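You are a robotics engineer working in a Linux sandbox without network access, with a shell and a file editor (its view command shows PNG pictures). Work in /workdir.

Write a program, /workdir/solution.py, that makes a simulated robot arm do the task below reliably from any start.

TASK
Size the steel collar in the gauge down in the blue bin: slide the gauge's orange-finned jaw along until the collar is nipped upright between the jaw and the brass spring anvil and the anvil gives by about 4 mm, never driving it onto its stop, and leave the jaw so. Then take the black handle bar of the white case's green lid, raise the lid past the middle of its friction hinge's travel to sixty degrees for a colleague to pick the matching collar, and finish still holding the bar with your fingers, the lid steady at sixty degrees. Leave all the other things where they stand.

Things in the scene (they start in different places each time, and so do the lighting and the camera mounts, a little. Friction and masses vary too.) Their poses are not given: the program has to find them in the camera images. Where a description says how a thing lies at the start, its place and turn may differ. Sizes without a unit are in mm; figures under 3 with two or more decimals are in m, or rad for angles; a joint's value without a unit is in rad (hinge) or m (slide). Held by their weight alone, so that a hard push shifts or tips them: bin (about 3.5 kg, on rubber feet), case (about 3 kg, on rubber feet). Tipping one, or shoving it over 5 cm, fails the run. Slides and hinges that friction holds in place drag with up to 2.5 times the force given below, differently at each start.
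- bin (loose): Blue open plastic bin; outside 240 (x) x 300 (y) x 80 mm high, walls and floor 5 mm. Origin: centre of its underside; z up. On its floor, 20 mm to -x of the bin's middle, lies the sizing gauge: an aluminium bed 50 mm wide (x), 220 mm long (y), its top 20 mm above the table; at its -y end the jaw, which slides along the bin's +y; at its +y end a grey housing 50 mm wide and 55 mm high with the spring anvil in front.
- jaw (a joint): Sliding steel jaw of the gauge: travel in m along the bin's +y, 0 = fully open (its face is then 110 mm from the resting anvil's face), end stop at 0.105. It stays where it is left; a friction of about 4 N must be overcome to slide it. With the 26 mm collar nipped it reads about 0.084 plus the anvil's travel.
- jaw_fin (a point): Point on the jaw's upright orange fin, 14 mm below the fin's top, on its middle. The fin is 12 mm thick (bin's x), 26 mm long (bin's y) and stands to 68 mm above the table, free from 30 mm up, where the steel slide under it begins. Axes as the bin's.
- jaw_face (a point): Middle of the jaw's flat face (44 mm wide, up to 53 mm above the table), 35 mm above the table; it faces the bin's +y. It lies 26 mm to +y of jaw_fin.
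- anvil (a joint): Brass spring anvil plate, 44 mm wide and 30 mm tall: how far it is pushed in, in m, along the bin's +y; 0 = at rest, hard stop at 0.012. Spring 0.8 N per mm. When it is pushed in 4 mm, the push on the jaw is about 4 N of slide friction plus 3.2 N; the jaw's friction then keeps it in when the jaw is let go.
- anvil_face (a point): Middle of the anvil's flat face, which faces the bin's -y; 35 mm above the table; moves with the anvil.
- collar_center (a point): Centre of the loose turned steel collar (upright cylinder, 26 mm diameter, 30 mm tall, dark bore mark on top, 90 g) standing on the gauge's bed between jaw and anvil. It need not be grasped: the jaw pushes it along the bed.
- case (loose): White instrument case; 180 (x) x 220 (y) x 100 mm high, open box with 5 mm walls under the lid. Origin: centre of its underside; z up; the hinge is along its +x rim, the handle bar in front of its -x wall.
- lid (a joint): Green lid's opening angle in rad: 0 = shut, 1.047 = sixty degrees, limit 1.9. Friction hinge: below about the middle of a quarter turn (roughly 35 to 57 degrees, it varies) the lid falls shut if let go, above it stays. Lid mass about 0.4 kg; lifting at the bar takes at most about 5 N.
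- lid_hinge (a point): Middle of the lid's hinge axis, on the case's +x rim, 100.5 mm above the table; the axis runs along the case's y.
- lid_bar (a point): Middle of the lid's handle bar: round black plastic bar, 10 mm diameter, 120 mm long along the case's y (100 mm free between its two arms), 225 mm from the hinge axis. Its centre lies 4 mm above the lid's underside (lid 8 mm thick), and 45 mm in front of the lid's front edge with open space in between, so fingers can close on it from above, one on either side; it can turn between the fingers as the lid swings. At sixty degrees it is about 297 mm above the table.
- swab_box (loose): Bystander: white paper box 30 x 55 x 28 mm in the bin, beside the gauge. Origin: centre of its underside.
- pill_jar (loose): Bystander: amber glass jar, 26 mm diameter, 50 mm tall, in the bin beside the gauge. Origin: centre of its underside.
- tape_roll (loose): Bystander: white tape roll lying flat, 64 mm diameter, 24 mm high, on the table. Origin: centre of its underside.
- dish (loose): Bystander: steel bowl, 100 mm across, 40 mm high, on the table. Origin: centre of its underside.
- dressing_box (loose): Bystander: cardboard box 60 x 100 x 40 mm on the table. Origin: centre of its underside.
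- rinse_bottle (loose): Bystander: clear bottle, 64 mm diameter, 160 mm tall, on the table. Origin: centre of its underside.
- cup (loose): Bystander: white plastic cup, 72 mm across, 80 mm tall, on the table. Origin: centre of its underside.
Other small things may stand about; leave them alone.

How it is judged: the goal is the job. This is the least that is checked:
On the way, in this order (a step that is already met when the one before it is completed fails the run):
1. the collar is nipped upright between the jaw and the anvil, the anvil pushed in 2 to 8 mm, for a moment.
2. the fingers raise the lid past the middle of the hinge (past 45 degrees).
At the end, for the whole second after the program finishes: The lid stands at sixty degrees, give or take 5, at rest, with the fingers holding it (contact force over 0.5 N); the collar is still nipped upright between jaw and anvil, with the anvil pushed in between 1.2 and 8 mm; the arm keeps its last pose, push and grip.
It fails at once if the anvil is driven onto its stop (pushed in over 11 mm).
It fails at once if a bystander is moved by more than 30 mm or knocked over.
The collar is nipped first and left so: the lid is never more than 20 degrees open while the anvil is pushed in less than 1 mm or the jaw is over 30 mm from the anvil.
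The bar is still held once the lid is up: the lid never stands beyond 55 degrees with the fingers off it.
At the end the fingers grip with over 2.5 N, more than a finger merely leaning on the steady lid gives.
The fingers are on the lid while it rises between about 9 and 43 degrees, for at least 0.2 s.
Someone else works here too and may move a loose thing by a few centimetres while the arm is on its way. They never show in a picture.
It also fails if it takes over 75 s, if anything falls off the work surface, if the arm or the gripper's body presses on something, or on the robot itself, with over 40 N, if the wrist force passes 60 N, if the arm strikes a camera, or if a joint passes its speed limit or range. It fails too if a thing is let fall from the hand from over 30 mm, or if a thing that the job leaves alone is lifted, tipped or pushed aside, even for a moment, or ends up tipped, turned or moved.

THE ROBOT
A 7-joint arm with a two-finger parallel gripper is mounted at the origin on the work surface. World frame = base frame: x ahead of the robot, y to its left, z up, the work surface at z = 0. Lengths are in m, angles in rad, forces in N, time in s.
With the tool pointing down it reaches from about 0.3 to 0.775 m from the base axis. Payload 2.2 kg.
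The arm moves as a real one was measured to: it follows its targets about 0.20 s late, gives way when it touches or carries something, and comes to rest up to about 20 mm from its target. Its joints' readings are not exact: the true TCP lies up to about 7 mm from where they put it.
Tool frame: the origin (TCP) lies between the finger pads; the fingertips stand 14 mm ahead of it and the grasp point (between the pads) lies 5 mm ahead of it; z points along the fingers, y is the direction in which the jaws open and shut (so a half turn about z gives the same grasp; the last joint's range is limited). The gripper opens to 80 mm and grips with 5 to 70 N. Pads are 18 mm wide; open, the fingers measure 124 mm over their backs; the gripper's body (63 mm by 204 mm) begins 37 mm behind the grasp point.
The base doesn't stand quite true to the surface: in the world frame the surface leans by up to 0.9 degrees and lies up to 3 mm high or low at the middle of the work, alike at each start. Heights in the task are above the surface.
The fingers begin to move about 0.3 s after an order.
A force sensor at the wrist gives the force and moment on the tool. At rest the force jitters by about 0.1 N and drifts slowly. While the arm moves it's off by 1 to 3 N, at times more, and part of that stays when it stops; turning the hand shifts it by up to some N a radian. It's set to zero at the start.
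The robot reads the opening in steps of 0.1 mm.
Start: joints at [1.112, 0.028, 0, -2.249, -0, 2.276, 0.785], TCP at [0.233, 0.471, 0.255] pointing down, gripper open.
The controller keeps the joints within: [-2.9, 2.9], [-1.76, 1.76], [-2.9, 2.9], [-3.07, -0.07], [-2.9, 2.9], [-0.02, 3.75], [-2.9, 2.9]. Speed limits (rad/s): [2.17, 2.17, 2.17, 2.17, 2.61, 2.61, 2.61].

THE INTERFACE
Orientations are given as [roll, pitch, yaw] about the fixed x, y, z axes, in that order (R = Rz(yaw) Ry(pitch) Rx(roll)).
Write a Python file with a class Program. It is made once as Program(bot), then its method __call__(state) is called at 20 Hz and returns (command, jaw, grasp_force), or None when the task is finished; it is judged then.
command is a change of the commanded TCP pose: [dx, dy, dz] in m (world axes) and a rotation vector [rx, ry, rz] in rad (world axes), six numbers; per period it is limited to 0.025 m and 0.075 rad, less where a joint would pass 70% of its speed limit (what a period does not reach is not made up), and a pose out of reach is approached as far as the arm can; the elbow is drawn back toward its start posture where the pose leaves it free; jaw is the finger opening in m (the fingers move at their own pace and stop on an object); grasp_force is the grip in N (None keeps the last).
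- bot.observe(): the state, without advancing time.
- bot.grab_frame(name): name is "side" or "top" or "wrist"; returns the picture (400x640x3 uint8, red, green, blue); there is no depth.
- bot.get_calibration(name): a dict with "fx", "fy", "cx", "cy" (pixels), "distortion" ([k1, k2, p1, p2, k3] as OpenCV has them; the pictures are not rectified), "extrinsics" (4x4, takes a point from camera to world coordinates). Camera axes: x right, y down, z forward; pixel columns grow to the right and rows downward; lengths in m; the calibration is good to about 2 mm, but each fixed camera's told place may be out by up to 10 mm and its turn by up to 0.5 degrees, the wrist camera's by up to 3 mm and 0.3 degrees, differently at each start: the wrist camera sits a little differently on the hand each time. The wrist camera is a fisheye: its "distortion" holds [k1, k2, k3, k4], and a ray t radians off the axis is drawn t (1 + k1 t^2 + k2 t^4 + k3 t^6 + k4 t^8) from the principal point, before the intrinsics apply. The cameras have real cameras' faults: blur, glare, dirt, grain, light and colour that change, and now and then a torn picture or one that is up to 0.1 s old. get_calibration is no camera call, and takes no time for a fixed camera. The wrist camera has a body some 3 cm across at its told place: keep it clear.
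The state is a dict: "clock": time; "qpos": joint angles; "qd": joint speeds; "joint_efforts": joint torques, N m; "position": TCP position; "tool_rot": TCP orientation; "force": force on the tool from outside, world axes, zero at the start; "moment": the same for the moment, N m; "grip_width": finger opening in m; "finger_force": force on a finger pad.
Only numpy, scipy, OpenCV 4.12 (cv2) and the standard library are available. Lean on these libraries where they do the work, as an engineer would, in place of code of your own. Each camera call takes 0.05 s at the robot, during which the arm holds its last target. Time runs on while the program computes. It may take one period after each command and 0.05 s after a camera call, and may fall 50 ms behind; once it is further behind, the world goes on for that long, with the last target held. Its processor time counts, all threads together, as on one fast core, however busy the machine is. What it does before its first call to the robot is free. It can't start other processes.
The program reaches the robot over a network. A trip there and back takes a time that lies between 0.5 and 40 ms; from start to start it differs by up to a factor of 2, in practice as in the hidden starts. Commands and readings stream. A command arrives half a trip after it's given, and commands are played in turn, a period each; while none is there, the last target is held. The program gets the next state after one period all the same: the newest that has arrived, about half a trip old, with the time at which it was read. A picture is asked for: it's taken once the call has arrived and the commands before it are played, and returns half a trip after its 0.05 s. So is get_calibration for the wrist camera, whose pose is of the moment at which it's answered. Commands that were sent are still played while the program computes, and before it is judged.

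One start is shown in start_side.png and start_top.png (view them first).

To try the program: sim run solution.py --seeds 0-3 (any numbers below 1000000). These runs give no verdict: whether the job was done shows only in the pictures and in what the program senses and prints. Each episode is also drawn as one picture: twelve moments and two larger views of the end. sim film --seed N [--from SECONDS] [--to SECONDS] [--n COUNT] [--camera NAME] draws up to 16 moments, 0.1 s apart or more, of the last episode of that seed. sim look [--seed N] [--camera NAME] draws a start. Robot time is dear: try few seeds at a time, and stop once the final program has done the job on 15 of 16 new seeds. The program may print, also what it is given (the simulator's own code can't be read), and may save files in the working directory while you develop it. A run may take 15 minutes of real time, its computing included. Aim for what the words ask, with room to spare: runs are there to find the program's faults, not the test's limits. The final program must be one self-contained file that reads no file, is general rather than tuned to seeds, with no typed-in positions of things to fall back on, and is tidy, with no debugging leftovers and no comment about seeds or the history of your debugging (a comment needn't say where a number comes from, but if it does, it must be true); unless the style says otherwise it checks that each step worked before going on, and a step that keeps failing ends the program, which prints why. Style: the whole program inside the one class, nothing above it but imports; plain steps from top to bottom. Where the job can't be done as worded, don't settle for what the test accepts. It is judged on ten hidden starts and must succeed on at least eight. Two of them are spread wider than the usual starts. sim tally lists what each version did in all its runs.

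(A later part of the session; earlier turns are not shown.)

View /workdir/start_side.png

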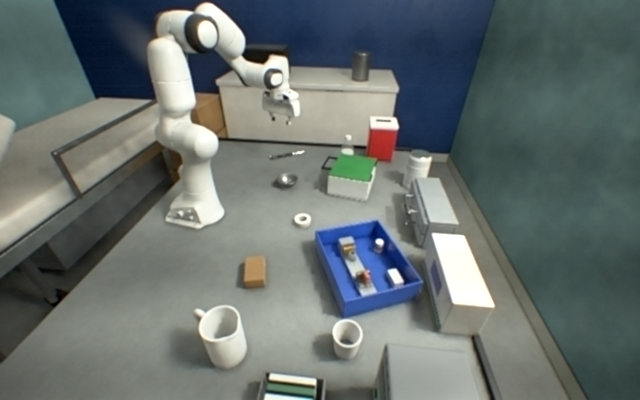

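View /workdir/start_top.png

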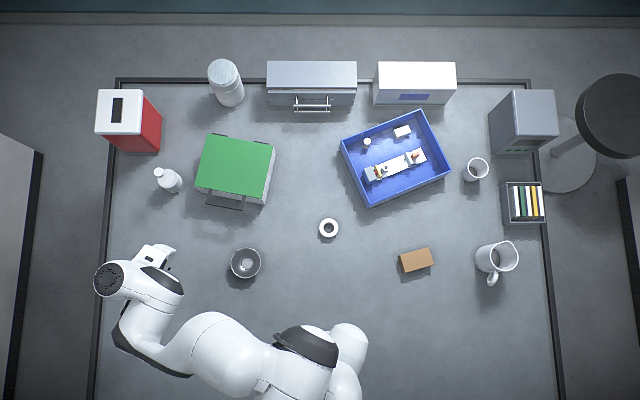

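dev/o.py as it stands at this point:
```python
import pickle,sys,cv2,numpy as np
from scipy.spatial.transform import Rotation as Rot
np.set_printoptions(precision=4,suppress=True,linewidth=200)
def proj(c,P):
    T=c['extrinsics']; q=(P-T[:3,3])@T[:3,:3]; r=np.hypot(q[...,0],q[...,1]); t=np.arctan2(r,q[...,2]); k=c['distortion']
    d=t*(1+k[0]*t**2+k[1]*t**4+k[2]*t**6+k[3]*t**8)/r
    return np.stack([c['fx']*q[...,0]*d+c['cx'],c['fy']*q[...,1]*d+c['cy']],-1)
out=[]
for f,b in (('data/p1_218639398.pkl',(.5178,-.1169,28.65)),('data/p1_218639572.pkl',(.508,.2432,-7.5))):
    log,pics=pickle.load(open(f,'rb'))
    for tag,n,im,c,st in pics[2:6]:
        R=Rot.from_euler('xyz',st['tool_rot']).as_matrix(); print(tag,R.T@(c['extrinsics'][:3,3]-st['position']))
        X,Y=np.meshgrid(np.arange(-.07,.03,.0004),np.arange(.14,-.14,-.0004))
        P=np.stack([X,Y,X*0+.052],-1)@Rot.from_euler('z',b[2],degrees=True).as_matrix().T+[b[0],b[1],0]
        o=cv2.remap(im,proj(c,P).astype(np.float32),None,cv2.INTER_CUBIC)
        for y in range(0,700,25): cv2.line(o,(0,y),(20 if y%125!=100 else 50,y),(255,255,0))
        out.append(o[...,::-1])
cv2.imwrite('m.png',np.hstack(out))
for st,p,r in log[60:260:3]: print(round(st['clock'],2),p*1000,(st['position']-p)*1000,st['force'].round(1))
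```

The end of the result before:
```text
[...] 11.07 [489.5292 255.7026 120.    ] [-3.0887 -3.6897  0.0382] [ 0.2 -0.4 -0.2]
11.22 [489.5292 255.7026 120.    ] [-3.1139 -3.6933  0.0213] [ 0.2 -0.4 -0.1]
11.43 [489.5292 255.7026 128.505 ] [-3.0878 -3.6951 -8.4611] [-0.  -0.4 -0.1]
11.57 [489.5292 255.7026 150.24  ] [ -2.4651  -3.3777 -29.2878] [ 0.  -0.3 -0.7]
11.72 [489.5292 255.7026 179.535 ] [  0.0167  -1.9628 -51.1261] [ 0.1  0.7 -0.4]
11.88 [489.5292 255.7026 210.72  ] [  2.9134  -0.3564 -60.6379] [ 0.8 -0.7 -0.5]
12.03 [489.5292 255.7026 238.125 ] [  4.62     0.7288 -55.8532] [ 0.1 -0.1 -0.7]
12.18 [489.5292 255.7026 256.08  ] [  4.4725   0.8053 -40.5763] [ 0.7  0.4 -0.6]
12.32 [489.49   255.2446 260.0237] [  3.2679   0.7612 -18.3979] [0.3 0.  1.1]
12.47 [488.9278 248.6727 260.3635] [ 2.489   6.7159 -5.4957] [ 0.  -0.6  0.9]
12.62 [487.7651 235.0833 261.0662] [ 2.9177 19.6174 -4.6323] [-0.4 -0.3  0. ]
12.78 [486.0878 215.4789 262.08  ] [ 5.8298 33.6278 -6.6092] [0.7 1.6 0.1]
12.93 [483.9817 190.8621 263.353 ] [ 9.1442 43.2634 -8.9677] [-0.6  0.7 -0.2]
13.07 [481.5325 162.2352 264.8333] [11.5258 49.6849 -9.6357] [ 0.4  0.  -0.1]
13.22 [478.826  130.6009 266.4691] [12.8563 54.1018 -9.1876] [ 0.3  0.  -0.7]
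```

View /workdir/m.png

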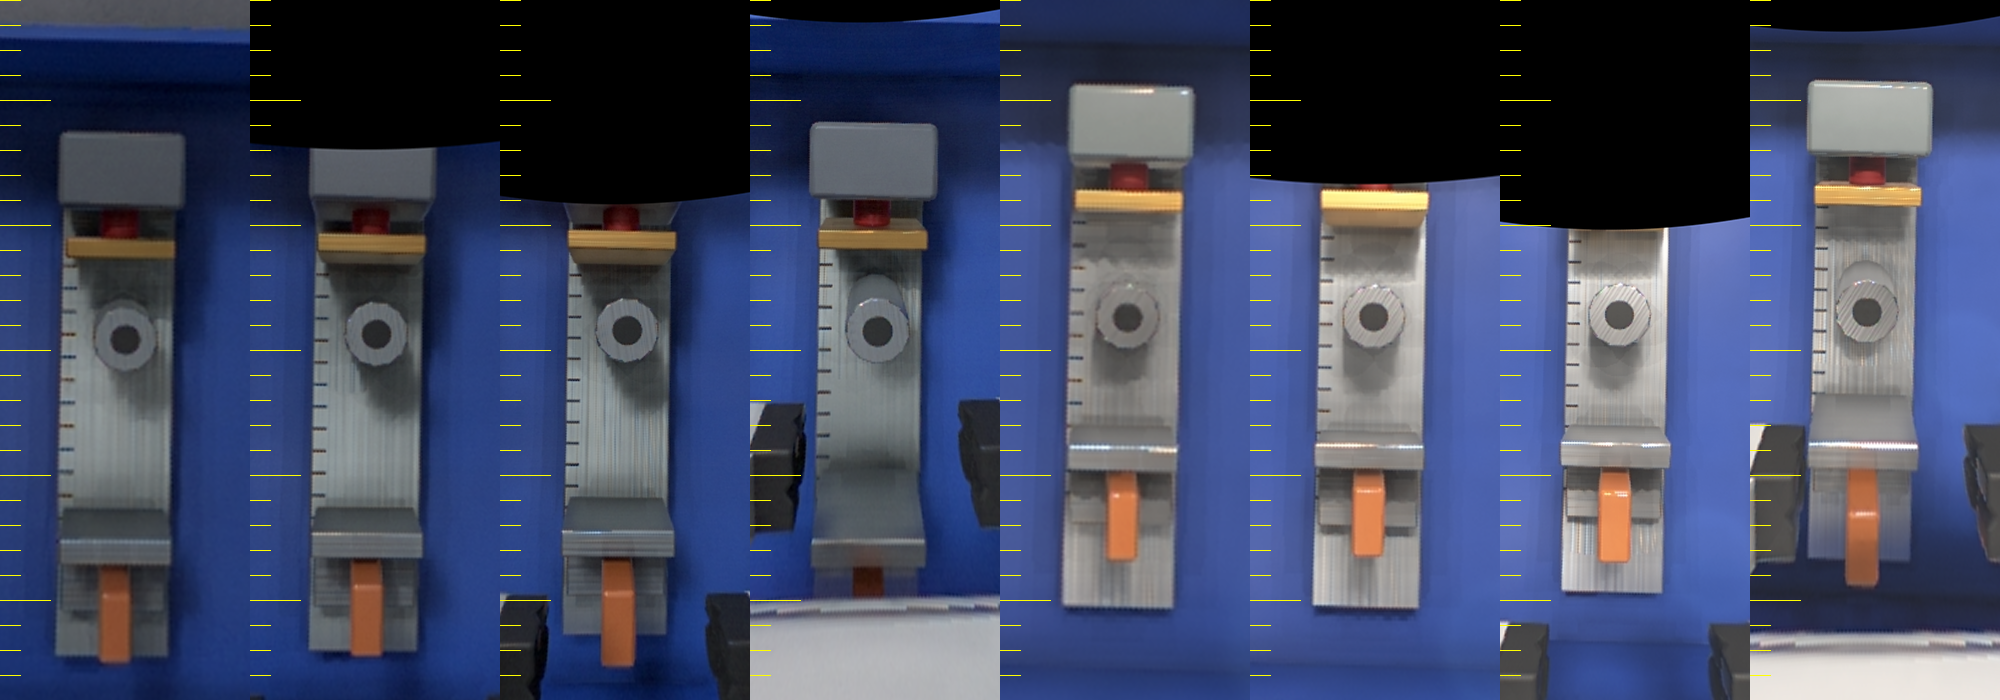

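```bash
cd /workdir; cat > solution.py <<'E'
from collections import deque

import cv2
import numpy as np
from scipy.optimize import least_squares
from scipy.spatial.transform import Rotation


class Program:
    """Nips the collar in the gauge, then raises the case's lid to sixty degrees and holds it.

    A thing's pose is [x, y, z, yaw] of the centre of its underside. Steps that move the arm are
    generators which yield one command per period.
    """

    PERIOD = 0.05
    LAG_PERIODS = 5
    TIME_LIMIT = 72.0
    TRAVEL_HEIGHT = 0.26
    MAX_FORCE = 32.0

    # Coloured boxes in their thing's frame: half length in x, in y, bottom, top.
    BOXES = {"bin": (0.120, 0.150, 0.0, 0.080), "lid": (0.090, 0.110, 0.1005, 0.1085)}

    GAUGE_X = -0.020
    FIN_TOP = 0.068
    FIN_HALF_LENGTH = 0.013
    FIN_THICKNESS = 0.012
    FIN_TO_ANVIL = 0.052        # fin's middle to anvil's face, with the collar between
    ANVIL_TOP = 0.050
    ANVIL_TO_HOUSING = 0.020    # anvil's face to the housing, at rest
    PLUNGER_TOP = 0.042
    HOUSING_TOP = 0.055
    GIVE = 0.004

    HINGE = np.array([0.090, 0.0, 0.1005])
    BAR = np.array([-0.135, 0.0, 0.1045])
    BAR_THICKNESS = 0.010
    LID_ANGLE = np.radians(60)

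    class Failure(Exception):
        """A step that could not be made to work."""

    def __init__(self, bot):
        self.bot = bot
        self.steps = self.job()
        self.state = None
        self.opening = 0.040
        self.grip = 25.0

    def __call__(self, state):
        self.state = state
        try:
            return next(self.steps, None)
        except self.Failure as reason:
            print(f"Stopped at {state['clock']:.1f} s: {reason}")
            return None

    # ------------------------------------------------------------------ the job

    def job(self):
        self.take_over()
        bin_pose = yield from self.find_from_above("bin")
        case_pose = yield from self.find_from_above("lid")

        bin_pose, travel = yield from self.grip_fin(bin_pose)
        yield from self.nip_collar(bin_pose, travel)

        case_pose = yield from self.grip_bar(case_pose)
        yield from self.raise_lid(case_pose)

    # ------------------------------------------------------------------ seeing

    def picture(self, camera):
        image = self.bot.grab_frame(camera)
        return image, self.bot.get_calibration(camera)

    @staticmethod
    def to_world(pose, point):
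        return pose[:3] + Rotation.from_euler("z", pose[3]).apply(point)

    @staticmethod
    def to_local(pose, point):
        return Rotation.from_euler("z", -pose[3]).apply(point - pose[:3])

    @staticmethod
    def lens(calibration):
        """The OpenCV camera model and its matrices."""
        c = calibration
        matrix = np.array([[c["fx"], 0, c["cx"]], [0, c["fy"], c["cy"]], [0, 0, 1]])
        distortion = np.asarray(c["distortion"], float)
        return (cv2.fisheye if len(distortion) == 4 else cv2), matrix, distortion

    def rays(self, calibration, pixels):
        """The camera's place, and the directions of some pixels, in the world."""
        model, matrix, distortion = self.lens(calibration)
        flat = model.undistortPoints(pixels.reshape(-1, 1, 2).astype(float), matrix, distortion)
        placement = np.asarray(calibration["extrinsics"])
        return placement[:3, 3], np.c_[flat[:, 0], np.ones(len(flat))] @ placement[:3, :3].T

    @staticmethod
    def tint(image, colour):
        """How strongly each pixel has the colour, whatever its brightness."""
        red, green, blue = cv2.split(image.astype(np.float32))
        own, other = {"bin": (blue, (red + green) / 2), "lid": (green, np.maximum(red, blue)),
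                      "warm": (red, blue)}[colour]
        return (own - other) / (own + other + 12)

    def outline(self, image, calibration, thing, near=None):
        """Rays through the outline of the blue bin or the green lid."""
        half_x, half_y, _, top = self.BOXES[thing]
        tint = self.tint(cv2.GaussianBlur(image, (0, 0), 1.0), thing)
        level = {"bin": 0.2, "lid": 0.08}[thing]
        mask = cv2.morphologyEx((tint > level).astype(np.uint8), cv2.MORPH_OPEN, np.ones((3, 3)))
        contours = cv2.findContours(mask, cv2.RETR_EXTERNAL, cv2.CHAIN_APPROX_NONE)[0]
        best, best_score = None, 0.2
        for contour in contours:
            pixels = contour[:, 0]
            if len(pixels) < 120:
                continue
            pixels = pixels[::len(pixels) // 250 + 1]
            origin, rays = self.rays(calibration, pixels)
            points = origin + rays * (top - origin[2]) / np.minimum(rays[:, 2:], -0.05)
            area = cv2.contourArea(cv2.convexHull(points[:, :2].astype(np.float32)))
            share = area / (4 * half_x * half_y)
            if near is not None and np.linalg.norm(points.mean(axis=0)[:2] - near[:2]) > 0.15:
                continue
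            score = min(share, 1 / max(share, 1e-6))
            if score > best_score:
                inside = np.all((pixels > 2) & (pixels < np.array(mask.shape[::-1]) - 3), axis=1)
                best, best_score = (origin, rays[inside], points[:, :2]), score
        return best

    def fit_box(self, origin, rays, thing, guess, free_height):
        """The pose whose box has the seen outline, or None if too little of it agrees."""
        half_x, half_y, bottom, top = self.BOXES[thing]
        levels = np.linspace(bottom, top, 5)[:, None, None]
        slopes = rays[:, :2] / np.minimum(rays[:, 2:], -0.05)

        def distances(pose):
            points = origin[:2] - pose[:2] + slopes * (pose[2] + levels - origin[2])
            cos, sin = np.cos(pose[3]), np.sin(pose[3])
            local = points @ np.array([[cos, -sin], [sin, cos]])
            return (np.abs(local) - (half_x, half_y)).max(axis=2).min(axis=0)

        prior = np.array([0.01, 0.01, 0.01 if free_height else 30.0, 0.002])
        pixel = (origin[2] - top) / 350
        pose = guess
        for scale in (0.008, max(pixel, 0.0007)):
            pose = least_squares(lambda p: np.r_[distances(p), np.repeat(prior * (p - guess) / 30, 30)],
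                                 pose, loss="cauchy", f_scale=scale, x_scale=[1, 1, 1, 8],
                                 xtol=1e-4, max_nfev=20).x
        agreeing = np.mean(np.abs(distances(pose)) < max(2 * pixel, 0.002))
        self.dbg = agreeing
        return pose if agreeing > 0.5 else None
E
cat > dev/t1.py <<'E'
import pickle,sys,cv2,numpy as np,time
sys.path.insert(0,'.')
from solution import Program
np.set_printoptions(precision=4,suppress=True,linewidth=200)
P=Program(None)
M=[]
for f in ('data/p1_218639398.pkl','data/p1_218639572.pkl'):
    log,pics=pickle.load(open(f,'rb'))
    G={}
    for th in('bin','lid'):
        tag,n,im,c,st=pics[0]
        o,r,pts=P.outline(im,c,th)
        (x,y),(w,h),a=cv2.minAreaRect(pts.astype(np.float32))
        a=(a+90*(w>h)+90)%180-90
        G[th]=P.fit_box(o,r,th,np.array([x,y,0,np.radians(a)]),False); print(th,G[th],P.dbg)
    for tag,n,im,c,st in pics[2:]:
        th='bin' if tag[0]=='b' else 'lid'
        t=time.process_time()
        o,r,pts=P.outline(im,c,th,G[th])
        p=P.fit_box(o,r,th,G[th],True); print(tag,p,P.dbg,time.process_time()-t)
        if p is not None: G[th]=p
        M.append(np.clip(P.tint(cv2.GaussianBlur(im,(0,0),1),th)*400+60,0,255).astype(np.uint8))
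        if tag in('b26','k28'): print([np.percentile(P.tint(im,th),q).round(2) for q in (10,30,50,70,80,90,97)])
M+=[M[0]*0]
cv2.imwrite('m.png',np.vstack([np.hstack(M[i:i+3]) for i in range(0,15,3)]))
for i in range(1,7):
    im=cv2.GaussianBlur(cv2.imread(f'pics/look_{i}.png')[...,::-1],(0,0),1)
    print([np.percentile(P.tint(im,th),[50,90,95,97.5,98.5,99,99.5]).round(2) for th in('bin','lid')])
E
python3 dev/t1.py
```

View /workdir/m.png

```text
bin [ 0.5187 -0.1173 -0.0006  0.4987] 1.0
lid [ 0.5447  0.2931 -0.001   0.2964] 1.0
b26 [ 0.529  -0.1442  0.0039  0.4776] 0.728110599078341 0.021472595999999955
[np.float32(0.01), np.float32(0.02), np.float32(0.03), np.float32(0.06), np.float32(0.36), np.float32(0.45), np.float32(0.58)]
b18 None 0.39603960396039606 0.018618907000000018
b12 None 0.23902439024390243 0.02361243600000007
b12e None 0.3456221198156682 0.016180563000000037
k28 [0.5615 0.272  0.0003 0.2793] 0.9102040816326531 0.01699268300000001
[np.float32(-0.04), np.float32(-0.03), np.float32(-0.02), np.float32(-0.01), np.float32(-0.01), np.float32(0.24), np.float32(0.26)]
k20 [0.5603 0.2742 0.0001 0.2844] 0.7340425531914894 0.016211742000000084
k15 [0.5593 0.275  0.0007 0.2842] 0.7134831460674157 0.015611703000000032
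bin [ 0.5097  0.2432 -0.0009 -0.1342] 1.0
lid [ 0.562  -0.1688 -0.0003 -0.5261] 1.0
b26 [ 0.5071  0.2324 -0.0018 -0.1539] 0.8705882352941177 0.016503122000000037
[np.float32(-0.03), np.float32(-0.02), np.float32(-0.02), np.float32(0.0), np.float32(0.26), np.float32(0.32), np.float32(0.36)]
b18 [ 0.5056  0.2333 -0.0007 -0.1545] 0.5317073170731708 0.01417682500000006
b12 None 0.36787564766839376 0.02110573700000007
b12e None 0.30049261083743845 0.020938705999999918
k28 [ 0.554  -0.1824  0.0039 -0.5461] 0.9479166666666666 0.013338139000000027
[np.float32(-0.02), np.float32(-0.01), np.float32(-0.01), np.float32(-0.01), np.float32(0.0), np.float32(0.22), np.float32(0.23)]
k20 [ 0.5539 -0.1798  0.0046 -0.54  ] 0.785 0.01432361999999987
k15 [ 0.5696 -0.1876  0.0058 -0.5367] 0.7321428571428571 0.01822199499999999
[array([0.07, 0.13, 0.13, 0.15, 0.35, 0.37, 0.4 ]), array([-0.04, -0.02, -0.  ,  0.  ,  0.03,  0.17,  0.18])]
[array([0.02, 0.05, 0.08, 0.15, 0.33, 0.35, 0.38]), array([-0.  ,  0.02,  0.04,  0.07,  0.14,  0.21,  0.23])]
[array([0.05, 0.07, 0.09, 0.13, 0.34, 0.36, 0.38]), array([-0.03, -0.01,  0.  ,  0.01,  0.04,  0.16,  0.18])]
[array([0.03, 0.04, 0.05, 0.1 , 0.33, 0.34, 0.38]), array([-0.01,  0.01,  0.02,  0.02,  0.05,  0.19,  0.2 ])]
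[array([0.1 , 0.11, 0.12, 0.18, 0.37, 0.38, 0.4 ]), array([-0.07, -0.04, -0.  ,  0.  ,  0.01,  0.13,  0.15])]
[array([0.04, 0.11, 0.13, 0.19, 0.36, 0.38, 0.41]), array([-0.02,  0.  ,  0.02,  0.05,  0.13,  0.18,  0.19])]
```

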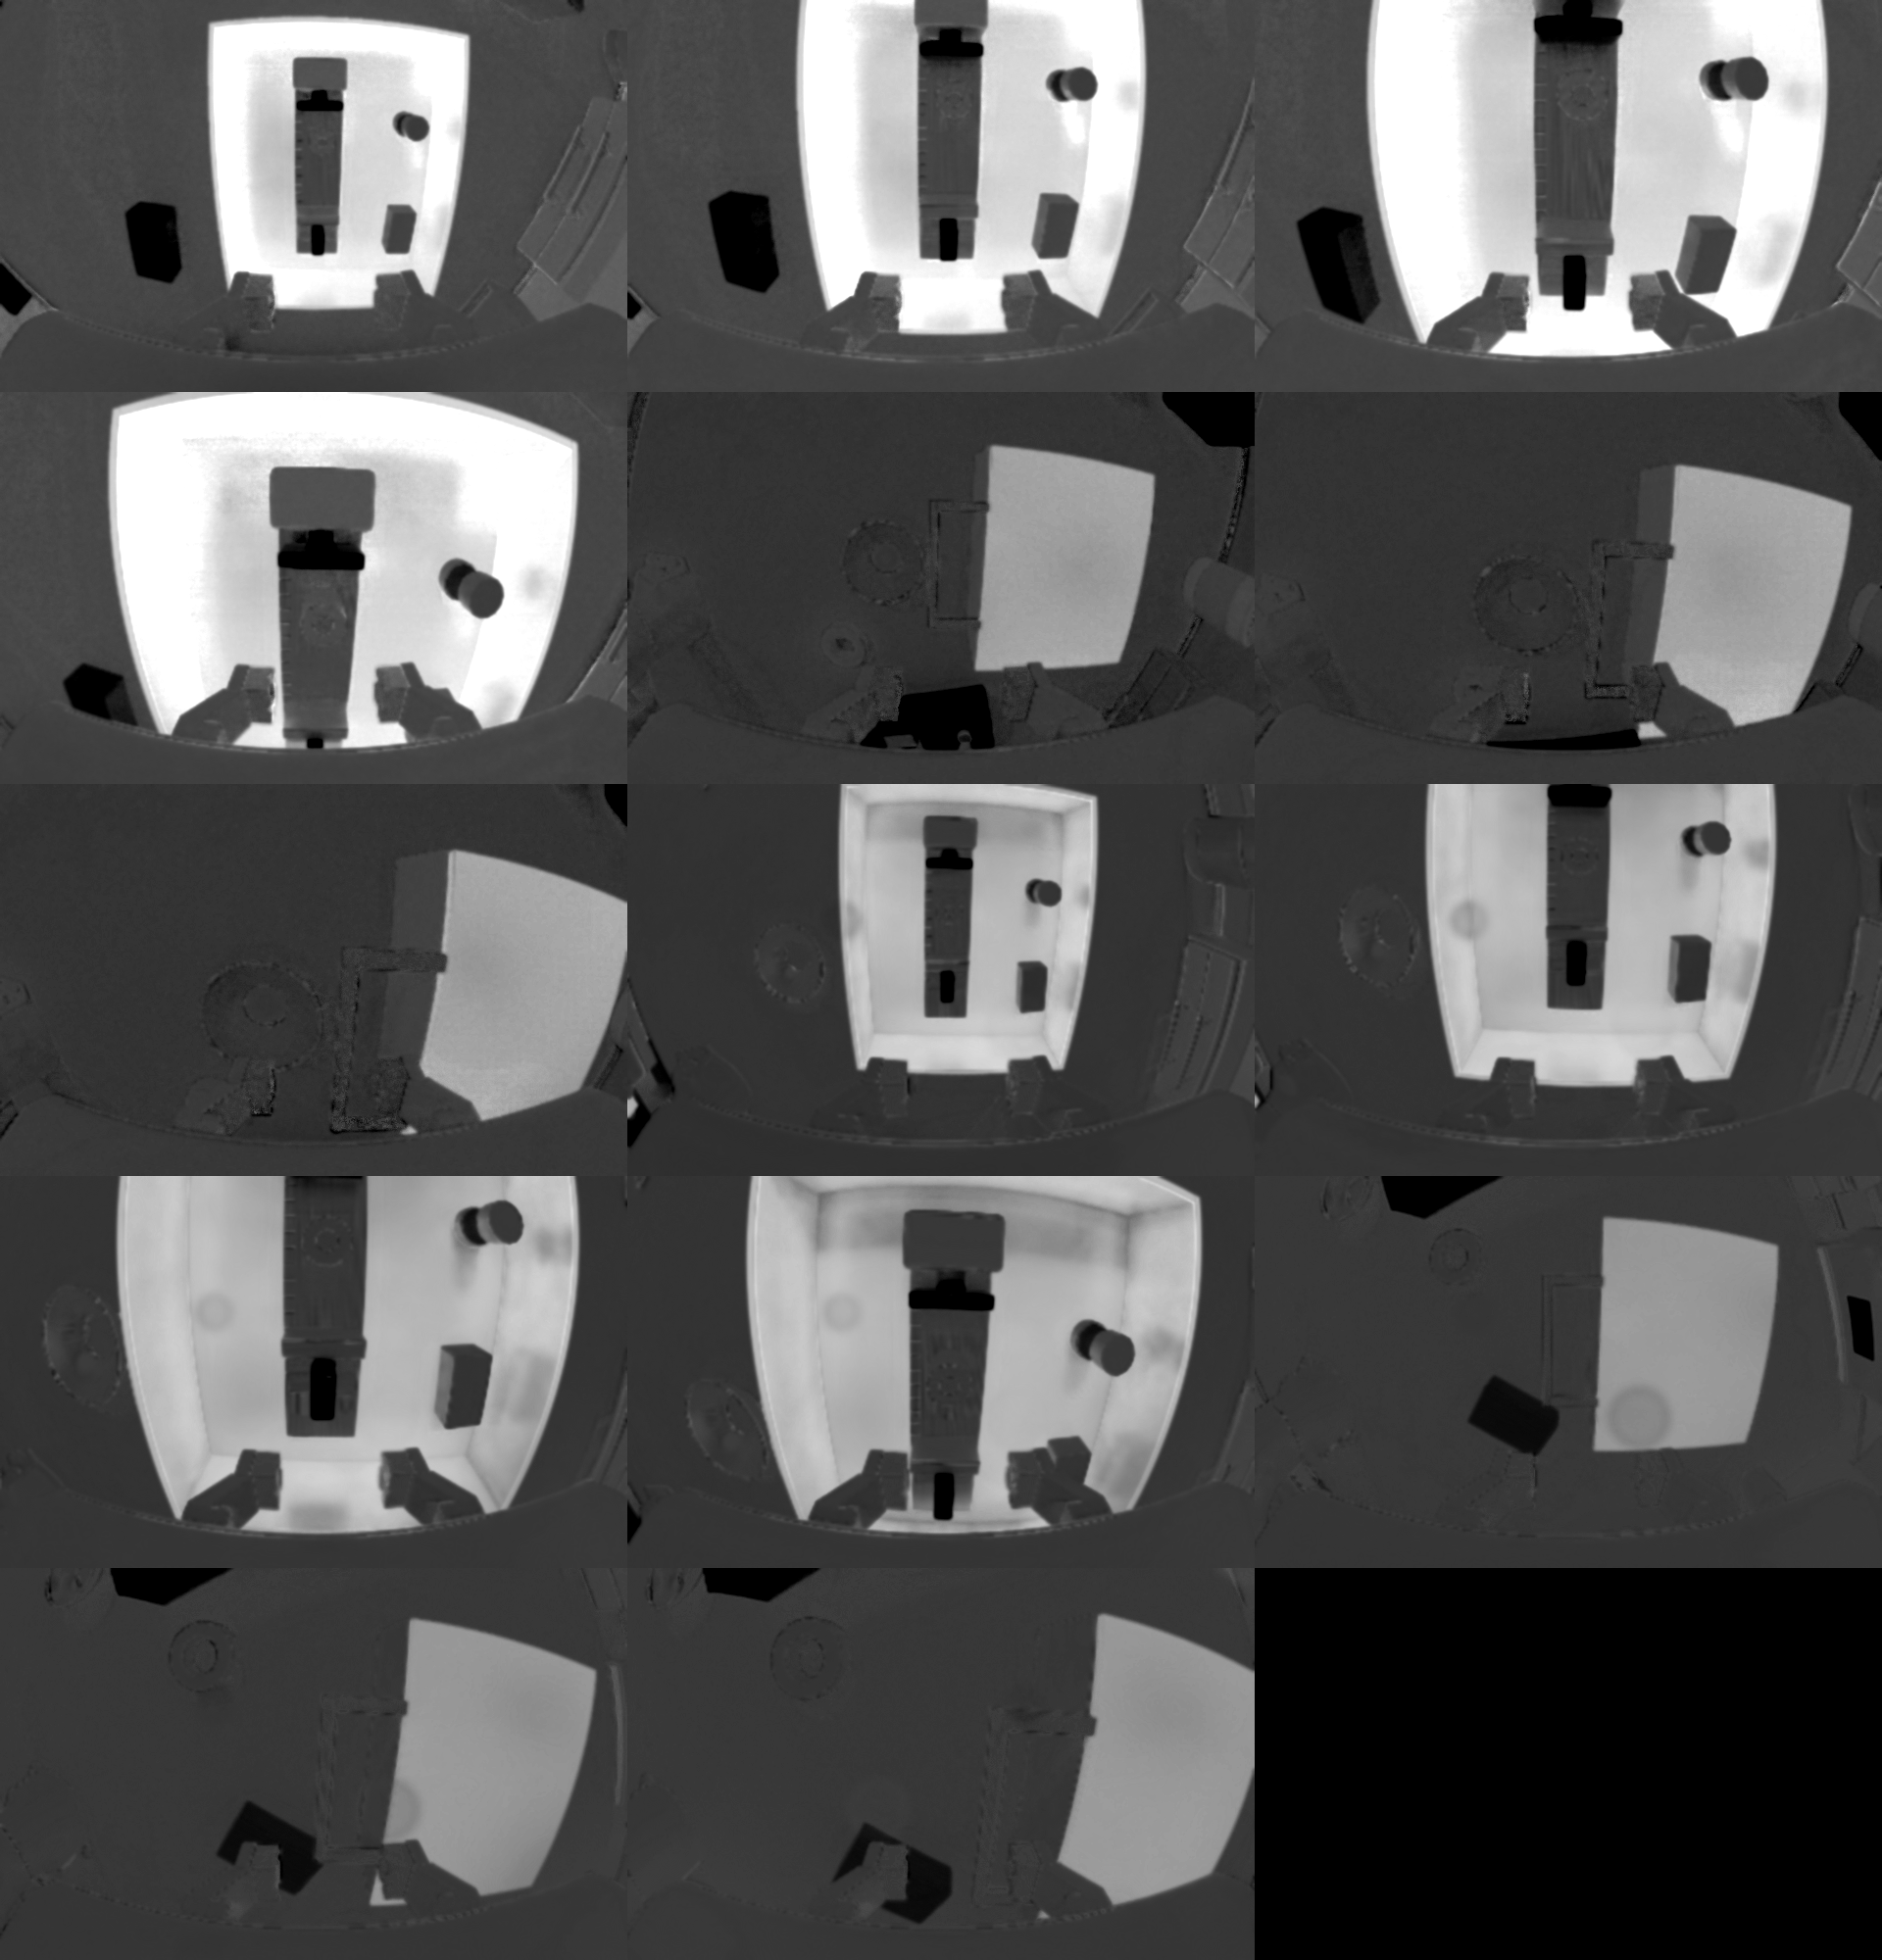

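```bash
cd /workdir; cat > solution.py <<'E'
from collections import deque

import cv2
import numpy as np
from scipy.ndimage import binary_closing, find_objects, label
from scipy.optimize import least_squares
from scipy.spatial.transform import Rotation


class Program:
    """Nips the collar in the gauge, then raises the case's lid to sixty degrees and holds it.

    A thing's pose is [x, y, z, yaw] of the centre of its underside. Steps that take time are
    generators which yield one command per period.
    """

    PERIOD = 0.05
    LAG_PERIODS = 5
    TRAVEL_HEIGHT = 0.26
    MAX_FORCE = 30.0
    OPENING = 0.038
    GRIP_FORCE = 25.0
    FINGER_ROW = 268            # the hand fills the wrist picture below this row

    # Coloured boxes in their thing's frame: half length in x, half length in y, bottom, top.
    BOXES = {"bin": (0.120, 0.150, 0.0, 0.080), "lid": (0.090, 0.110, 0.1005, 0.1085)}

    GAUGE_X = -0.020
    FIN_TOP = 0.068
    FIN_HALF_LENGTH = 0.013
    FIN_THICKNESS = 0.012
    FIN_TO_ANVIL = 0.052        # fin's middle to anvil's face, with the collar between
    ANVIL_TOP = 0.050
    ANVIL_TO_HOUSING = 0.020    # anvil's face to the housing's front, at rest
    PLUNGER_TOP = 0.042
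    HOUSING_TOP = 0.055
    GIVE = 0.004

    HINGE = np.array([0.090, 0.0, 0.1005])
    BAR = np.array([-0.135, 0.0, 0.1045])
    BAR_THICKNESS = 0.010
    LID_ANGLE = np.radians(60)

    class Failure(Exception):
        """A step that could not be made to work."""

    def __init__(self, bot):
        self.bot = bot
        self.steps = self.job()
        self.opening = self.OPENING
        self.force_zero = np.zeros(3)

    def __call__(self, state):
        self.clock = state["clock"]
        self.position = np.array(state["position"])
        self.rotation = Rotation.from_euler("xyz", state["tool_rot"])
        self.force = np.array(state["force"]) - self.force_zero
        self.width = state["grip_width"]
        try:
            if np.linalg.norm(self.force) > self.MAX_FORCE:
                raise self.Failure("the hand met too much force")
            return next(self.steps, None)
        except self.Failure as reason:
            print(f"Stopped at {self.clock:.1f} s: {reason}.")
            return None

    # ---------------------------------------------------------------- the job

    def job(self):
        self.sent, self.sent_rotation = self.position, self.rotation
        self.aim_from_here()
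        bin_pose = yield from self.look(lambda: self.see_from_above("bin"), "the bin")
        case_pose = yield from self.look(lambda: self.see_from_above("lid"), "the case")

        # The gauge: see how far the jaw has to go, grip its fin, nip the collar, let go.
        yield from self.move(self.to_world(bin_pose, [self.GAUGE_X, -0.01, self.TRAVEL_HEIGHT]), bin_pose[3])
        bin_pose, travel = yield from self.look(lambda: self.see_gauge(bin_pose), "the gauge")
        bin_pose = yield from self.grip(bin_pose, self.see_fin_grip, self.FIN_THICKNESS, "the jaw's fin")
        rest_gap = yield from self.nip_collar(bin_pose, travel)
        yield from self.release_jaw(bin_pose, rest_gap)

        # The case: grip the bar, raise the lid, keep hold.
        yield from self.move(np.r_[self.aim[:2], 0.20], bin_pose[3], settle=False)
        yield from self.move(self.to_world(case_pose, [-0.08, 0.0, self.TRAVEL_HEIGHT]), case_pose[3])
        case_pose = yield from self.grip(case_pose, self.see_bar_grip, self.BAR_THICKNESS, "the lid's bar")
        yield from self.raise_lid(case_pose)

    def grip(self, pose, see_grip, thickness, name):
        """Grips a part from above, looking anew at each stage because its owner may be moved."""
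        hover = np.array([0.0, 0.0, 0.042])
        for _ in range(8):
            pose, target = yield from self.look(lambda: see_grip(pose), name)
            if np.linalg.norm(self.position - target - hover) > 0.004:
                yield from self.move(target + hover, pose[3])
                continue
            yield from self.zero_force()
            reached = yield from self.move(target, pose[3], speed=0.04, max_force=8.0)
            if reached:
                pose, target = yield from self.look(lambda: see_grip(pose), name)
                if np.linalg.norm((self.position - target)[:2]) < 0.006:
                    yield from self.zero_force()
                    yield from self.set_fingers(0.0)
                    if abs(self.width - thickness) < 0.003:
                        return pose
                    yield from self.set_fingers(self.OPENING)
            self.aim_from_here()
            yield from self.move(np.r_[self.position[:2], target[2]] + hover, pose[3])
        raise self.Failure(f"could not grip {name}")

    def nip_collar(self, bin_pose, travel):
        """Slides the jaw until the anvil is seen to give. Returns the anvil's gap at rest."""
        along = self.to_world(bin_pose, [0, 1, 0]) - bin_pose[:3]
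        contact = self.position @ along + travel

        deadline = self.clock + 10.0
        while (remaining := contact - 0.008 - self.position @ along) > 0.001:
            if self.clock > deadline:
                raise self.Failure("the jaw does not slide")
            yield self.push(along * np.clip(1.2 * remaining, 0.006, 0.035) * self.PERIOD)
        yield from self.wait(0.4)
        rest_gap = yield from self.measure_gap(bin_pose)
        if abs(rest_gap - self.ANVIL_TO_HOUSING) > 0.003:
            raise self.Failure("the anvil does not look to be at rest before the nip")

        deadline = self.clock + 16.0
        while True:
            give = rest_gap - (yield from self.look(lambda: self.see_gap(bin_pose), "the anvil"))
            if give > self.GIVE - 0.0004:
                yield from self.wait(0.4)
                give = rest_gap - (yield from self.measure_gap(bin_pose))
                if give > self.GIVE - 0.0004:
                    return rest_gap
            if self.clock > deadline or self.position @ along > contact + self.GIVE + 0.004:
                raise self.Failure("the anvil does not give where the collar should meet it")
            speed = np.clip(2.0 * (self.GIVE - give), 0.002, 0.008)
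            for _ in range(2):
                yield self.push(along * speed * self.PERIOD)

    def release_jaw(self, bin_pose, rest_gap):
        """Takes the strain off the arm, so that it does not spring forward, and lets go."""
        along = self.to_world(bin_pose, [0, 1, 0]) - bin_pose[:3]
        for _ in range(50):
            if -self.force @ along < 4.5:
                break
            yield self.push(-along * 0.008 * self.PERIOD)
        yield from self.set_fingers(self.OPENING)
        give = rest_gap - (yield from self.measure_gap(bin_pose))
        if abs(give - self.GIVE) > 0.002:
            raise self.Failure(f"with the jaw let go the anvil is in by {give * 1000:.1f} mm")
        print(f"Collar nipped, anvil in by {give * 1000:.1f} mm.")
        self.aim_from_here()

    def raise_lid(self, case_pose):
        """Carries the bar round the hinge until the hand's own travel shows sixty degrees."""
        axis = self.to_world(case_pose, [0, 1, 0]) - case_pose[:3]
        arm = self.to_world(case_pose, self.BAR) - self.to_world(case_pose, self.HINGE)
        hinge = self.position - arm

        def angle():
            spoke = self.position - hinge
            return np.arctan2(np.cross(arm, spoke) @ axis, arm @ spoke)

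        led, rate = 0.0, 0.0
        deadline = self.clock + 14.0
        while (remaining := self.LID_ANGLE - angle()) > np.radians(0.4):
            if abs(self.width - self.BAR_THICKNESS) > 0.004:
                raise self.Failure("the bar slipped from the fingers")
            if self.clock > deadline:
                raise self.Failure("the lid does not rise")
            rate = min(rate + 0.02, np.clip(1.2 * remaining, 0.025, 0.28))
            tangent = np.cross(axis, Rotation.from_rotvec(axis * led).apply(arm))
            led += rate * self.PERIOD
            yield self.push(tangent * rate * self.PERIOD)
        yield from self.wait(1.0)
        if abs(self.width - self.BAR_THICKNESS) > 0.004 or abs(angle() - self.LID_ANGLE) > np.radians(3):
            raise self.Failure("the lid is not held at sixty degrees")
        print(f"Lid held at {np.degrees(angle()):.1f} degrees.")

    # ---------------------------------------------------------------- moving

    def command(self, position, rotation):
        change = np.r_[position - self.sent, (rotation * self.sent_rotation.inv()).as_rotvec()]
        self.sent, self.sent_rotation = position, rotation
        return change, self.opening, self.GRIP_FORCE

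    def wait(self, seconds):
        for _ in range(round(seconds / self.PERIOD)):
            yield self.command(self.sent, self.sent_rotation)

    def aim_from_here(self):
        """Starts the next move from where the hand is; the trim is what the arm falls short by."""
        self.aim, self.aim_rotation = self.position, self.rotation
        self.trim = self.sent - self.position
        self.turn_trim = (self.sent_rotation * self.rotation.inv()).as_rotvec()
        self.due = deque([(self.aim, self.aim_rotation)] * self.LAG_PERIODS, self.LAG_PERIODS)

    def track(self, position, rotation, gain):
        """One period of free motion, integrating the error from where the hand is due by now."""
        due, due_rotation = self.due[0]
        self.trim = self.trim + gain * np.clip(due - self.position, -0.006, 0.006)
        self.turn_trim = self.turn_trim + gain * np.clip((due_rotation * self.rotation.inv()).as_rotvec(), -0.02, 0.02)
        self.aim, self.aim_rotation = position, rotation
        self.due.append((position, rotation))
        return self.command(position + self.trim, Rotation.from_rotvec(self.turn_trim) * rotation)

    def move(self, goal, yaw, speed=0.2, max_force=np.inf, settle=True):
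        """Moves straight to the goal, pointing down, with the fingers opening along a thing's x.

        Returns False if something was in the way.
        """
        start, start_rotation = self.aim, self.aim_rotation
        goal_rotation = Rotation.from_euler("xyz", [np.pi, 0, yaw + np.pi / 2])
        turn = (goal_rotation * start_rotation.inv()).as_rotvec()
        distance = np.linalg.norm(goal - start)
        periods = int(max(distance / speed, np.linalg.norm(turn) / 0.6, 3.0 * np.sqrt(distance), 0.3) / self.PERIOD)
        gain = 0.1 if distance < 0.06 else 0.0
        for share in np.linspace(0, 1, periods + 1)[1:]:
            share = share * share * (3 - 2 * share)
            yield self.track(start + share * (goal - start), Rotation.from_rotvec(share * turn) * start_rotation, gain)
            if np.linalg.norm(self.force) > max_force:
                return False
        for period in range(30 if settle else 0):
            if period > self.LAG_PERIODS and np.linalg.norm(goal - self.position) < 0.0015:
                break
            yield self.track(goal, goal_rotation, 0.12 if period > 2 else gain)
            if np.linalg.norm(self.force) > max_force:
                return False
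        if settle:
            yield from self.wait(0.2)
        return True

    def push(self, shift):
        """One period of moving a gripped part along its guide, yielding to forces across it."""
        along = shift / np.linalg.norm(shift)
        across = self.force - along * (self.force @ along)
        excess = across * max(0.0, 1 - 1.5 / max(np.linalg.norm(across), 1e-6))
        return self.command(self.sent + shift + 0.00007 * excess, self.sent_rotation)

    def zero_force(self):
        readings = []
        for _ in range(3):
            yield from self.wait(self.PERIOD)
            readings.append(self.force)
        self.force_zero = self.force_zero + np.mean(readings, axis=0)

    def set_fingers(self, opening):
        self.opening = opening
        yield from self.wait(0.5)
        for _ in range(12):
            before = self.width
            yield from self.wait(0.15)
            if abs(self.width - before) < 0.0003:
                break
        if self.width < opening - 0.005:
            raise self.Failure("the fingers do not open")

    # ---------------------------------------------------------------- seeing

    def look(self, see, name):
        """Repeats a sighting until a picture is good enough for it."""
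        for _ in range(8):
            result = see()
            if result is not None:
                return result
            yield from self.wait(0.1)
        raise self.Failure(f"cannot make out {name}")

    def measure_gap(self, bin_pose):
        gaps = []
        for _ in range(3):
            gaps.append((yield from self.look(lambda: self.see_gap(bin_pose), "the anvil")))
            yield from self.wait(self.PERIOD)
        return np.median(gaps)

    def see_from_above(self, thing):
        """Rough pose of the bin or the case, whose x axis is taken to point away from the robot."""
        view = self.picture("top")
        half_x, half_y, _, top = self.BOXES[thing]
        best, best_match = None, 0.6
        for pixels in self.patches(view, thing):
            points = self.on_plane(*self.rays(view, pixels), top)
            centre, (width, length), degrees = cv2.minAreaRect(points.astype(np.float32))
            shares = np.array(sorted([width, length])) / (2 * half_x, 2 * half_y)
            match = np.minimum(shares, 1 / np.maximum(shares, 1e-6)).min()
            if match > best_match:
                yaw = np.radians((degrees + 90 * (width > length) + 90) % 180 - 90)
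                best, best_match = (pixels, np.array([*centre, 0.0, yaw])), match
        return None if best is None else self.fit_box(view, thing, *best, hold_height=True)

    def see_from_wrist(self, view, thing, guess):
        """Pose of the bin or the case from the part of its outline that the wrist camera sees."""
        top = self.BOXES[thing][3]
        own = [pixels for pixels in self.patches(view, thing, self.FINGER_ROW) if np.linalg.norm(
            self.on_plane(*self.rays(view, pixels), top).mean(axis=0) - guess[:2]) < 0.16]
        return self.fit_box(view, thing, np.vstack(own), guess, last_row=self.FINGER_ROW) if own else None

    def see_gauge(self, guess):
        """The bin's pose and how far the jaw must slide for the collar to touch the anvil."""
        view = self.picture("wrist")
        pose = self.see_from_wrist(view, "bin", guess)
        if pose is None:
            return None
        fin, anvil = self.find_fin(view, pose, -0.13, 0.04), self.find_anvil(view, pose)
        if fin is None or anvil is None:
            return None
        travel = anvil[1] - self.ANVIL_TO_HOUSING - self.FIN_TO_ANVIL - fin
        return (pose, travel) if 0.01 < travel < 0.09 else None

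    def see_fin_grip(self, guess):
        """The bin's pose and the TCP's place for gripping the fin, a little back from the jaw's plate."""
        view = self.picture("wrist")
        pose = self.see_from_wrist(view, "bin", guess)
        fin = None if pose is None else self.find_fin(view, pose, -0.15, 0.04)
        return None if fin is None else (pose, self.to_world(pose, [self.GAUGE_X, fin - 0.003, 0.062]))

    def see_bar_grip(self, guess):
        """The case's pose and the TCP's place for gripping the bar, well in between the pads."""
        pose = self.see_from_wrist(self.picture("wrist"), "lid", guess)
        return None if pose is None else (pose, self.to_world(pose, self.BAR + [0, 0, 0.003]))

    def see_gap(self, bin_pose):
        """Distance from the anvil's face to the housing, seen from right above them."""
        anvil = self.find_anvil(self.picture("wrist"), bin_pose)
        if anvil is None or not 0.006 < anvil[1] - anvil[0] < self.ANVIL_TO_HOUSING + 0.004:
            return None
        return anvil[1] - anvil[0]

    def find_fin(self, view, pose, start, stop):
        """The bin's y of the fin's middle, from the rear edge of its top."""
        spans = [span for span in self.warm_spans(view, pose, start, stop, self.FIN_TOP)
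                 if 0.020 < span[1] - span[0] < 0.06]
        return spans[0][0] + self.FIN_HALF_LENGTH if spans else None

    def find_anvil(self, view, pose):
        """The bin's y of the brass face and of the place where its red plunger enters the housing."""
        spans = self.warm_spans(view, pose, 0.0, 0.13, self.ANVIL_TOP)
        if not spans:
            return None
        face, end = spans[-1]
        _, camera_y, camera_z = self.to_local(pose, view["placement"][:3, 3])
        edge_z = self.HOUSING_TOP if camera_y > end else self.PLUNGER_TOP
        return face, camera_y + (end - camera_y) * (camera_z - edge_z) / (camera_z - self.ANVIL_TOP)

    def warm_spans(self, view, pose, start, stop, height):
        """The stretches of the gauge's middle line, at a height, that look orange, brass or red."""
        step = 0.0002
        ys = np.arange(start, stop, step)
        x, y = np.meshgrid(self.GAUGE_X + np.linspace(-0.003, 0.003, 9), ys)
        points = self.to_world(pose, np.c_[x.ravel(), y.ravel(), np.full(x.size, height)])
        in_camera = (points - view["placement"][:3, 3]) @ view["placement"][:3, :3]
        pixels = cv2.fisheye.projectPoints(in_camera[None], np.zeros(3), np.zeros(3),
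                                           view["matrix"], view["distortion"])[0]
        strip = cv2.remap(view["image"], pixels.reshape(*x.shape, 2).astype(np.float32), None, cv2.INTER_LINEAR)
        red, _, blue = strip.mean(axis=1).T
        warm = binary_closing((red - blue) / (red + blue + 12) > 0.12, np.ones(15))
        spans = [(ys[run.start], ys[run.stop - 1]) for run, in find_objects(label(warm)[0])]
        return [span for span in spans if span[1] - span[0] > 0.005]

    def picture(self, camera):
        """A picture with its calibration, white-balanced on the grey things along its lower edge."""
        image = self.bot.grab_frame(camera).astype(np.float32)
        c = self.bot.get_calibration(camera)
        grey = np.median(image[-20::2, ::4].reshape(-1, 3), axis=0) + 1
        return {"image": cv2.transform(image, np.diag(grey.mean() / grey)),
                "matrix": np.array([[c["fx"], 0, c["cx"]], [0, c["fy"], c["cy"]], [0, 0, 1]]),
                "distortion": np.array(c["distortion"], float),
                "placement": np.array(c["extrinsics"]),
                "lens": cv2.fisheye if camera == "wrist" else cv2}

    @staticmethod
    def patches(view, thing, last_row=None):
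        """Outline pixels of each sizeable patch of the bin's blue or the lid's green."""
        red, green, blue = cv2.split(cv2.GaussianBlur(view["image"][:last_row], (0, 0), 1.0))
        own, other, level = (blue, (red + green) / 2, 0.17) if thing == "bin" else (green, (red + blue) / 2, 0.11)
        mask = ((own - other) > level * (own + other + 12)) & (own > np.maximum(red, green if thing == "bin" else blue))
        mask = cv2.morphologyEx(mask.astype(np.uint8), cv2.MORPH_OPEN, np.ones((3, 3)))
        contours = cv2.findContours(mask, cv2.RETR_EXTERNAL, cv2.CHAIN_APPROX_NONE)[0]
        return [c[::len(c) // 250 + 1, 0] for c in contours if cv2.contourArea(c) > 1000]

    @staticmethod
    def rays(view, pixels):
        """The camera's place, and for each pixel how far its ray runs in x and y per unit of height."""
        flat = view["lens"].undistortPoints(pixels[:, None].astype(float), view["matrix"], view["distortion"])
        directions = np.c_[flat[:, 0], np.ones(len(flat))] @ view["placement"][:3, :3].T
        return view["placement"][:3, 3], directions[:, :2] / np.minimum(directions[:, 2:], -0.05)

    @staticmethod
    def on_plane(origin, slopes, height):
        return origin[:2] + slopes * (height - origin[2])

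    def fit_box(self, view, thing, pixels, guess, hold_height=False, last_row=400):
        """The pose at which the thing's box has the seen outline, or None if too little of it agrees."""
        half_x, half_y, bottom, top = self.BOXES[thing]
        origin, slopes = self.rays(view, pixels)
        tolerance = max(0.002, (origin[2] - top) / 200)

        # Only the convex part of the outline, away from the picture's edges, is the box's own.
        points = self.on_plane(origin, slopes, top).astype(np.float32)
        hull = cv2.convexHull(points)
        convex = np.array([cv2.pointPolygonTest(hull, point, True) for point in points.tolist()]) < tolerance
        slopes = slopes[convex & np.all((pixels > 2) & (pixels < (637, last_row - 3)), axis=1)]
        if len(slopes) < 40:
            return None
        levels = np.linspace(bottom, top, 5)[:, None, None]

        def distances(pose):
            cos, sin = np.cos(pose[3]), np.sin(pose[3])
            local = (self.on_plane(origin, slopes, pose[2] + levels) - pose[:2]) @ np.array([[cos, -sin], [sin, cos]])
            return (np.abs(local) - (half_x, half_y)).max(axis=2).min(axis=0)

        # A weak pull toward the guess keeps what the visible edges leave undecided.
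        pull = np.array([0.05, 0.05, 3.0 if hold_height else 0.3, 0.005])
        pose = guess
        for scale in (0.02, tolerance / 2):
            pose = least_squares(lambda p: np.r_[distances(p), pull * (p - guess)], pose, loss="cauchy",
                                 f_scale=scale, x_scale=[1, 1, 1, 8], xtol=1e-4, max_nfev=15).x
        return pose if np.mean(np.abs(distances(pose)) < tolerance) > 0.75 and abs(pose[2]) < 0.02 else None

    @staticmethod
    def to_world(pose, point):
        return pose[:3] + Rotation.from_euler("z", pose[3]).apply(point)

    @staticmethod
    def to_local(pose, point):
        return Rotation.from_euler("z", -pose[3]).apply(point - pose[:3])
E
cat > dev/t2.py <<'E'
import pickle,sys,cv2,numpy as np,time
sys.path.insert(0,'.')
from solution import Program
np.set_printoptions(precision=4,suppress=True,linewidth=200)
class B:
    def grab_frame(s,n): return s.p[2]
    def get_calibration(s,n): return s.p[3]
b=B();P=Program(b)
for f in ('data/p1_218639398.pkl','data/p1_218639572.pkl'):
    log,pics=pickle.load(open(f,'rb'))
    b.p=pics[0]; G={t:P.see_from_above(t) for t in('bin','lid')}; print(G)
    for b.p in pics[2:]:
        tag=b.p[0];t=time.process_time()
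        if tag[0]=='b':
            if tag=='b26': print(P.see_gauge(G['bin']))
            r=P.see_fin_grip(G['bin']); G['bin']=r[0] if r else G['bin']; print(tag,r,P.find_anvil(P.picture('wrist'),G['bin']),P.see_gap(G['bin']))
        else:
            r=P.see_bar_grip(G['lid']); G['lid']=r[0]; print(tag,r,time.process_time()-t)
E
python3 dev/t2.py
```

```text
{'bin': None, 'lid': None}
Traceback (most recent call last):
  File "/workdir/dev/t2.py", line 15, in <module>
    if tag=='b26': print(P.see_gauge(G['bin']))
                         ~~~~~~~~~~~^^^^^^^^^^
  File "/workdir/solution.py", line 300, in see_gauge
    pose = self.see_from_wrist(view, "bin", guess)
  File "/workdir/solution.py", line 294, in see_from_wrist
    self.on_plane(*self.rays(view, pixels), top).mean(axis=0) - guess[:2]) < 0.16]
                                                                ~~~~~^^^^
TypeError: 'NoneType' object is not subscriptable
```

```bash
cd /workdir; cat > dev/t3.py <<'E'
exec(open('dev/t2.py').read().split('for f in')[0])
log,pics=pickle.load(open('data/p1_218639398.pkl','rb'));b.p=pics[0]
v=P.picture('top');print(v['image'].shape,v['image'].mean((0,1)),b.p[2].mean((0,1)))
print([len(x) for x in P.patches(v,'bin')],[len(x) for x in P.patches(v,'lid')])
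E
python3 dev/t3.py
```

```text
(400, 640, 3) [117.7135 121.3804 120.002 ] [106.4025 121.0615 131.8314]
[136] [224]
```

```bash
cd /workdir; cat >> dev/t3.py <<'E'
px=P.patches(v,'lid')[0]; pts=P.on_plane(*P.rays(v,px),.1085); print(cv2.minAreaRect(pts.astype(np.float32)))
p=pts.astype(np.float32);h=cv2.convexHull(p);print(np.array([cv2.pointPolygonTest(h,q,True) for q in p.tolist()])[:20])
print(P.fit_box(v,'lid',px,np.array([.545,.293,0,.29]),True))
E
python3 dev/t3.py
```

```text
(400, 640, 3) [117.7135 121.3804 120.002 ] [106.4025 121.0615 131.8314]
[136] [224]
((0.5433123707771301, 0.29289233684539795), (0.18010033667087555, 0.2193402200937271), 16.72554588317871)
[-0.      0.0022  0.0012  0.0001  0.0023  0.0012  0.0002  0.0024  0.0013  0.0002  0.0025  0.0014  0.0003  0.0025  0.0015  0.0004  0.0026  0.0015  0.0005  0.0027]
None
```

```bash
cd /workdir; cat >> dev/t3.py <<'E'
import solution
ls=solution.least_squares
def L(*a,**k):
    r=ls(*a,**k);print(r.x,r.nfev,r.status,np.abs(r.fun).mean(),len(r.fun));return r
solution.least_squares=L
print(P.fit_box(v,'lid',px,np.array([.545,.293,0,.29]),True))
print(np.array([cv2.pointPolygonTest(h,q,True) for q in p.tolist()]).max(), px[:3],px.dtype)
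E
python3 dev/t3.py
```

```text
(400, 640, 3) [117.7135 121.3804 120.002 ] [106.4025 121.0615 131.8314]
[136] [224]
((0.5433123707771301, 0.29289233684539795), (0.18010033667087555, 0.2193402200937271), 16.72554588317871)
[-0.      0.0022  0.0012  0.0001  0.0023  0.0012  0.0002  0.0024  0.0013  0.0002  0.0025  0.0014  0.0003  0.0025  0.0015  0.0004  0.0026  0.0015  0.0005  0.0027]
None
[ 0.5457  0.2937 -0.0051  0.2944] 8 3 0.0019424390754057407 228
[ 0.5519  0.2981 -0.0302  0.2949] 5 3 0.0013412530578373431 228
None
0.0035429473936468316 [[265 145]
 [264 146]
 [263 146]] int32
```

```bash
cd /workdir; python3 - <<'E'
s=open('solution.py').read()
a=s.index("            pose = least_squares(lambda p"); b=s.index("        return pose if np.mean")
s=s[:a]+'''            pose = least_squares(lambda p: np.r_[scale * np.arctan(distances(p) / scale), pull * (p - guess)],
                                 pose, x_scale=[1, 1, 1, 8], xtol=1e-4, max_nfev=15).x
'''+s[b:]
s=s.replace("3.0 if hold_height","30.0 if hold_height").replace("for scale in (0.02, tolerance / 2)","for scale in (0.03, tolerance)")
open('solution.py','w').write(s)
E
python3 dev/t2.py
```

```text
{'bin': array([ 0.5191, -0.1177, -0.    ,  0.5006]), 'lid': array([ 0.5444,  0.2929, -0.    ,  0.2951])}
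(array([ 0.5283, -0.1437,  0.0028,  0.481 ]), np.float64(0.0836540125735026))
b26 (array([ 0.5283, -0.1437,  0.0028,  0.481 ]), array([ 0.5448, -0.2186,  0.0648])) (np.float64(0.0644), np.float64(0.08465401257350391)) 0.020254012573503913
b18 (array([ 0.5285, -0.1437,  0.0021,  0.4877]), array([ 0.5446, -0.2167,  0.0641])) (np.float64(0.0626), np.float64(0.0888755061473442)) None
b12 (array([ 0.5282, -0.1439,  0.0019,  0.4857]), array([ 0.5439, -0.2164,  0.0639])) (np.float64(0.062200000000000005), np.float64(0.08995873211548533)) None
b12e None (np.float64(0.0684), np.float64(0.08931562447919643)) 0.020915624479196426
k28 (array([ 0.5621,  0.2725, -0.0008,  0.281 ]), array([0.4323, 0.2351, 0.1067])) 0.012815669000000085
k20 (array([ 0.5607,  0.2743, -0.0005,  0.2834]), array([0.4311, 0.2366, 0.107 ])) 0.013822521000000032
k15 (array([0.5592, 0.2749, 0.0009, 0.282 ]), array([0.4295, 0.2373, 0.1084])) 0.011240960999999938
{'bin': array([ 0.51 ,  0.243, -0.   , -0.131]), 'lid': array([ 0.5621, -0.1691, -0.    , -0.5279])}
(array([ 0.507 ,  0.2332, -0.0002, -0.1542]), np.float64(0.06784899105389758))
b26 (array([ 0.507 ,  0.2332, -0.0002, -0.1542]), array([0.4784, 0.1796, 0.0618])) (np.float64(0.0648), np.float64(0.08544899105389936)) 0.020648991053899363
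b18 (array([ 0.5055,  0.2334,  0.    , -0.1502]), array([0.4773, 0.1807, 0.062 ])) (np.float64(0.059000000000000004), np.float64(0.07961100214031025)) 0.020611002140310246
b12 (array([ 0.5041,  0.2336,  0.0002, -0.1478]), array([0.4761, 0.1818, 0.0622])) None None
b12e (array([ 0.5035,  0.2359, -0.0003, -0.1511]), array([0.475 , 0.1814, 0.0617])) (np.float64(0.0648), np.float64(0.08445139110975416)) 0.019651391109754168
k28 (array([ 0.5544, -0.1828,  0.0025, -0.5433]), array([ 0.4389, -0.113 ,  0.11  ])) 0.01215379900000002
k20 (array([ 0.5545, -0.1802,  0.003 , -0.5405]), array([ 0.4387, -0.1108,  0.1105])) 0.013356011000000167
k15 (array([ 0.5698, -0.1881,  0.005 , -0.5403]), array([ 0.4541, -0.1187,  0.1125])) 0.012708370000000135
```

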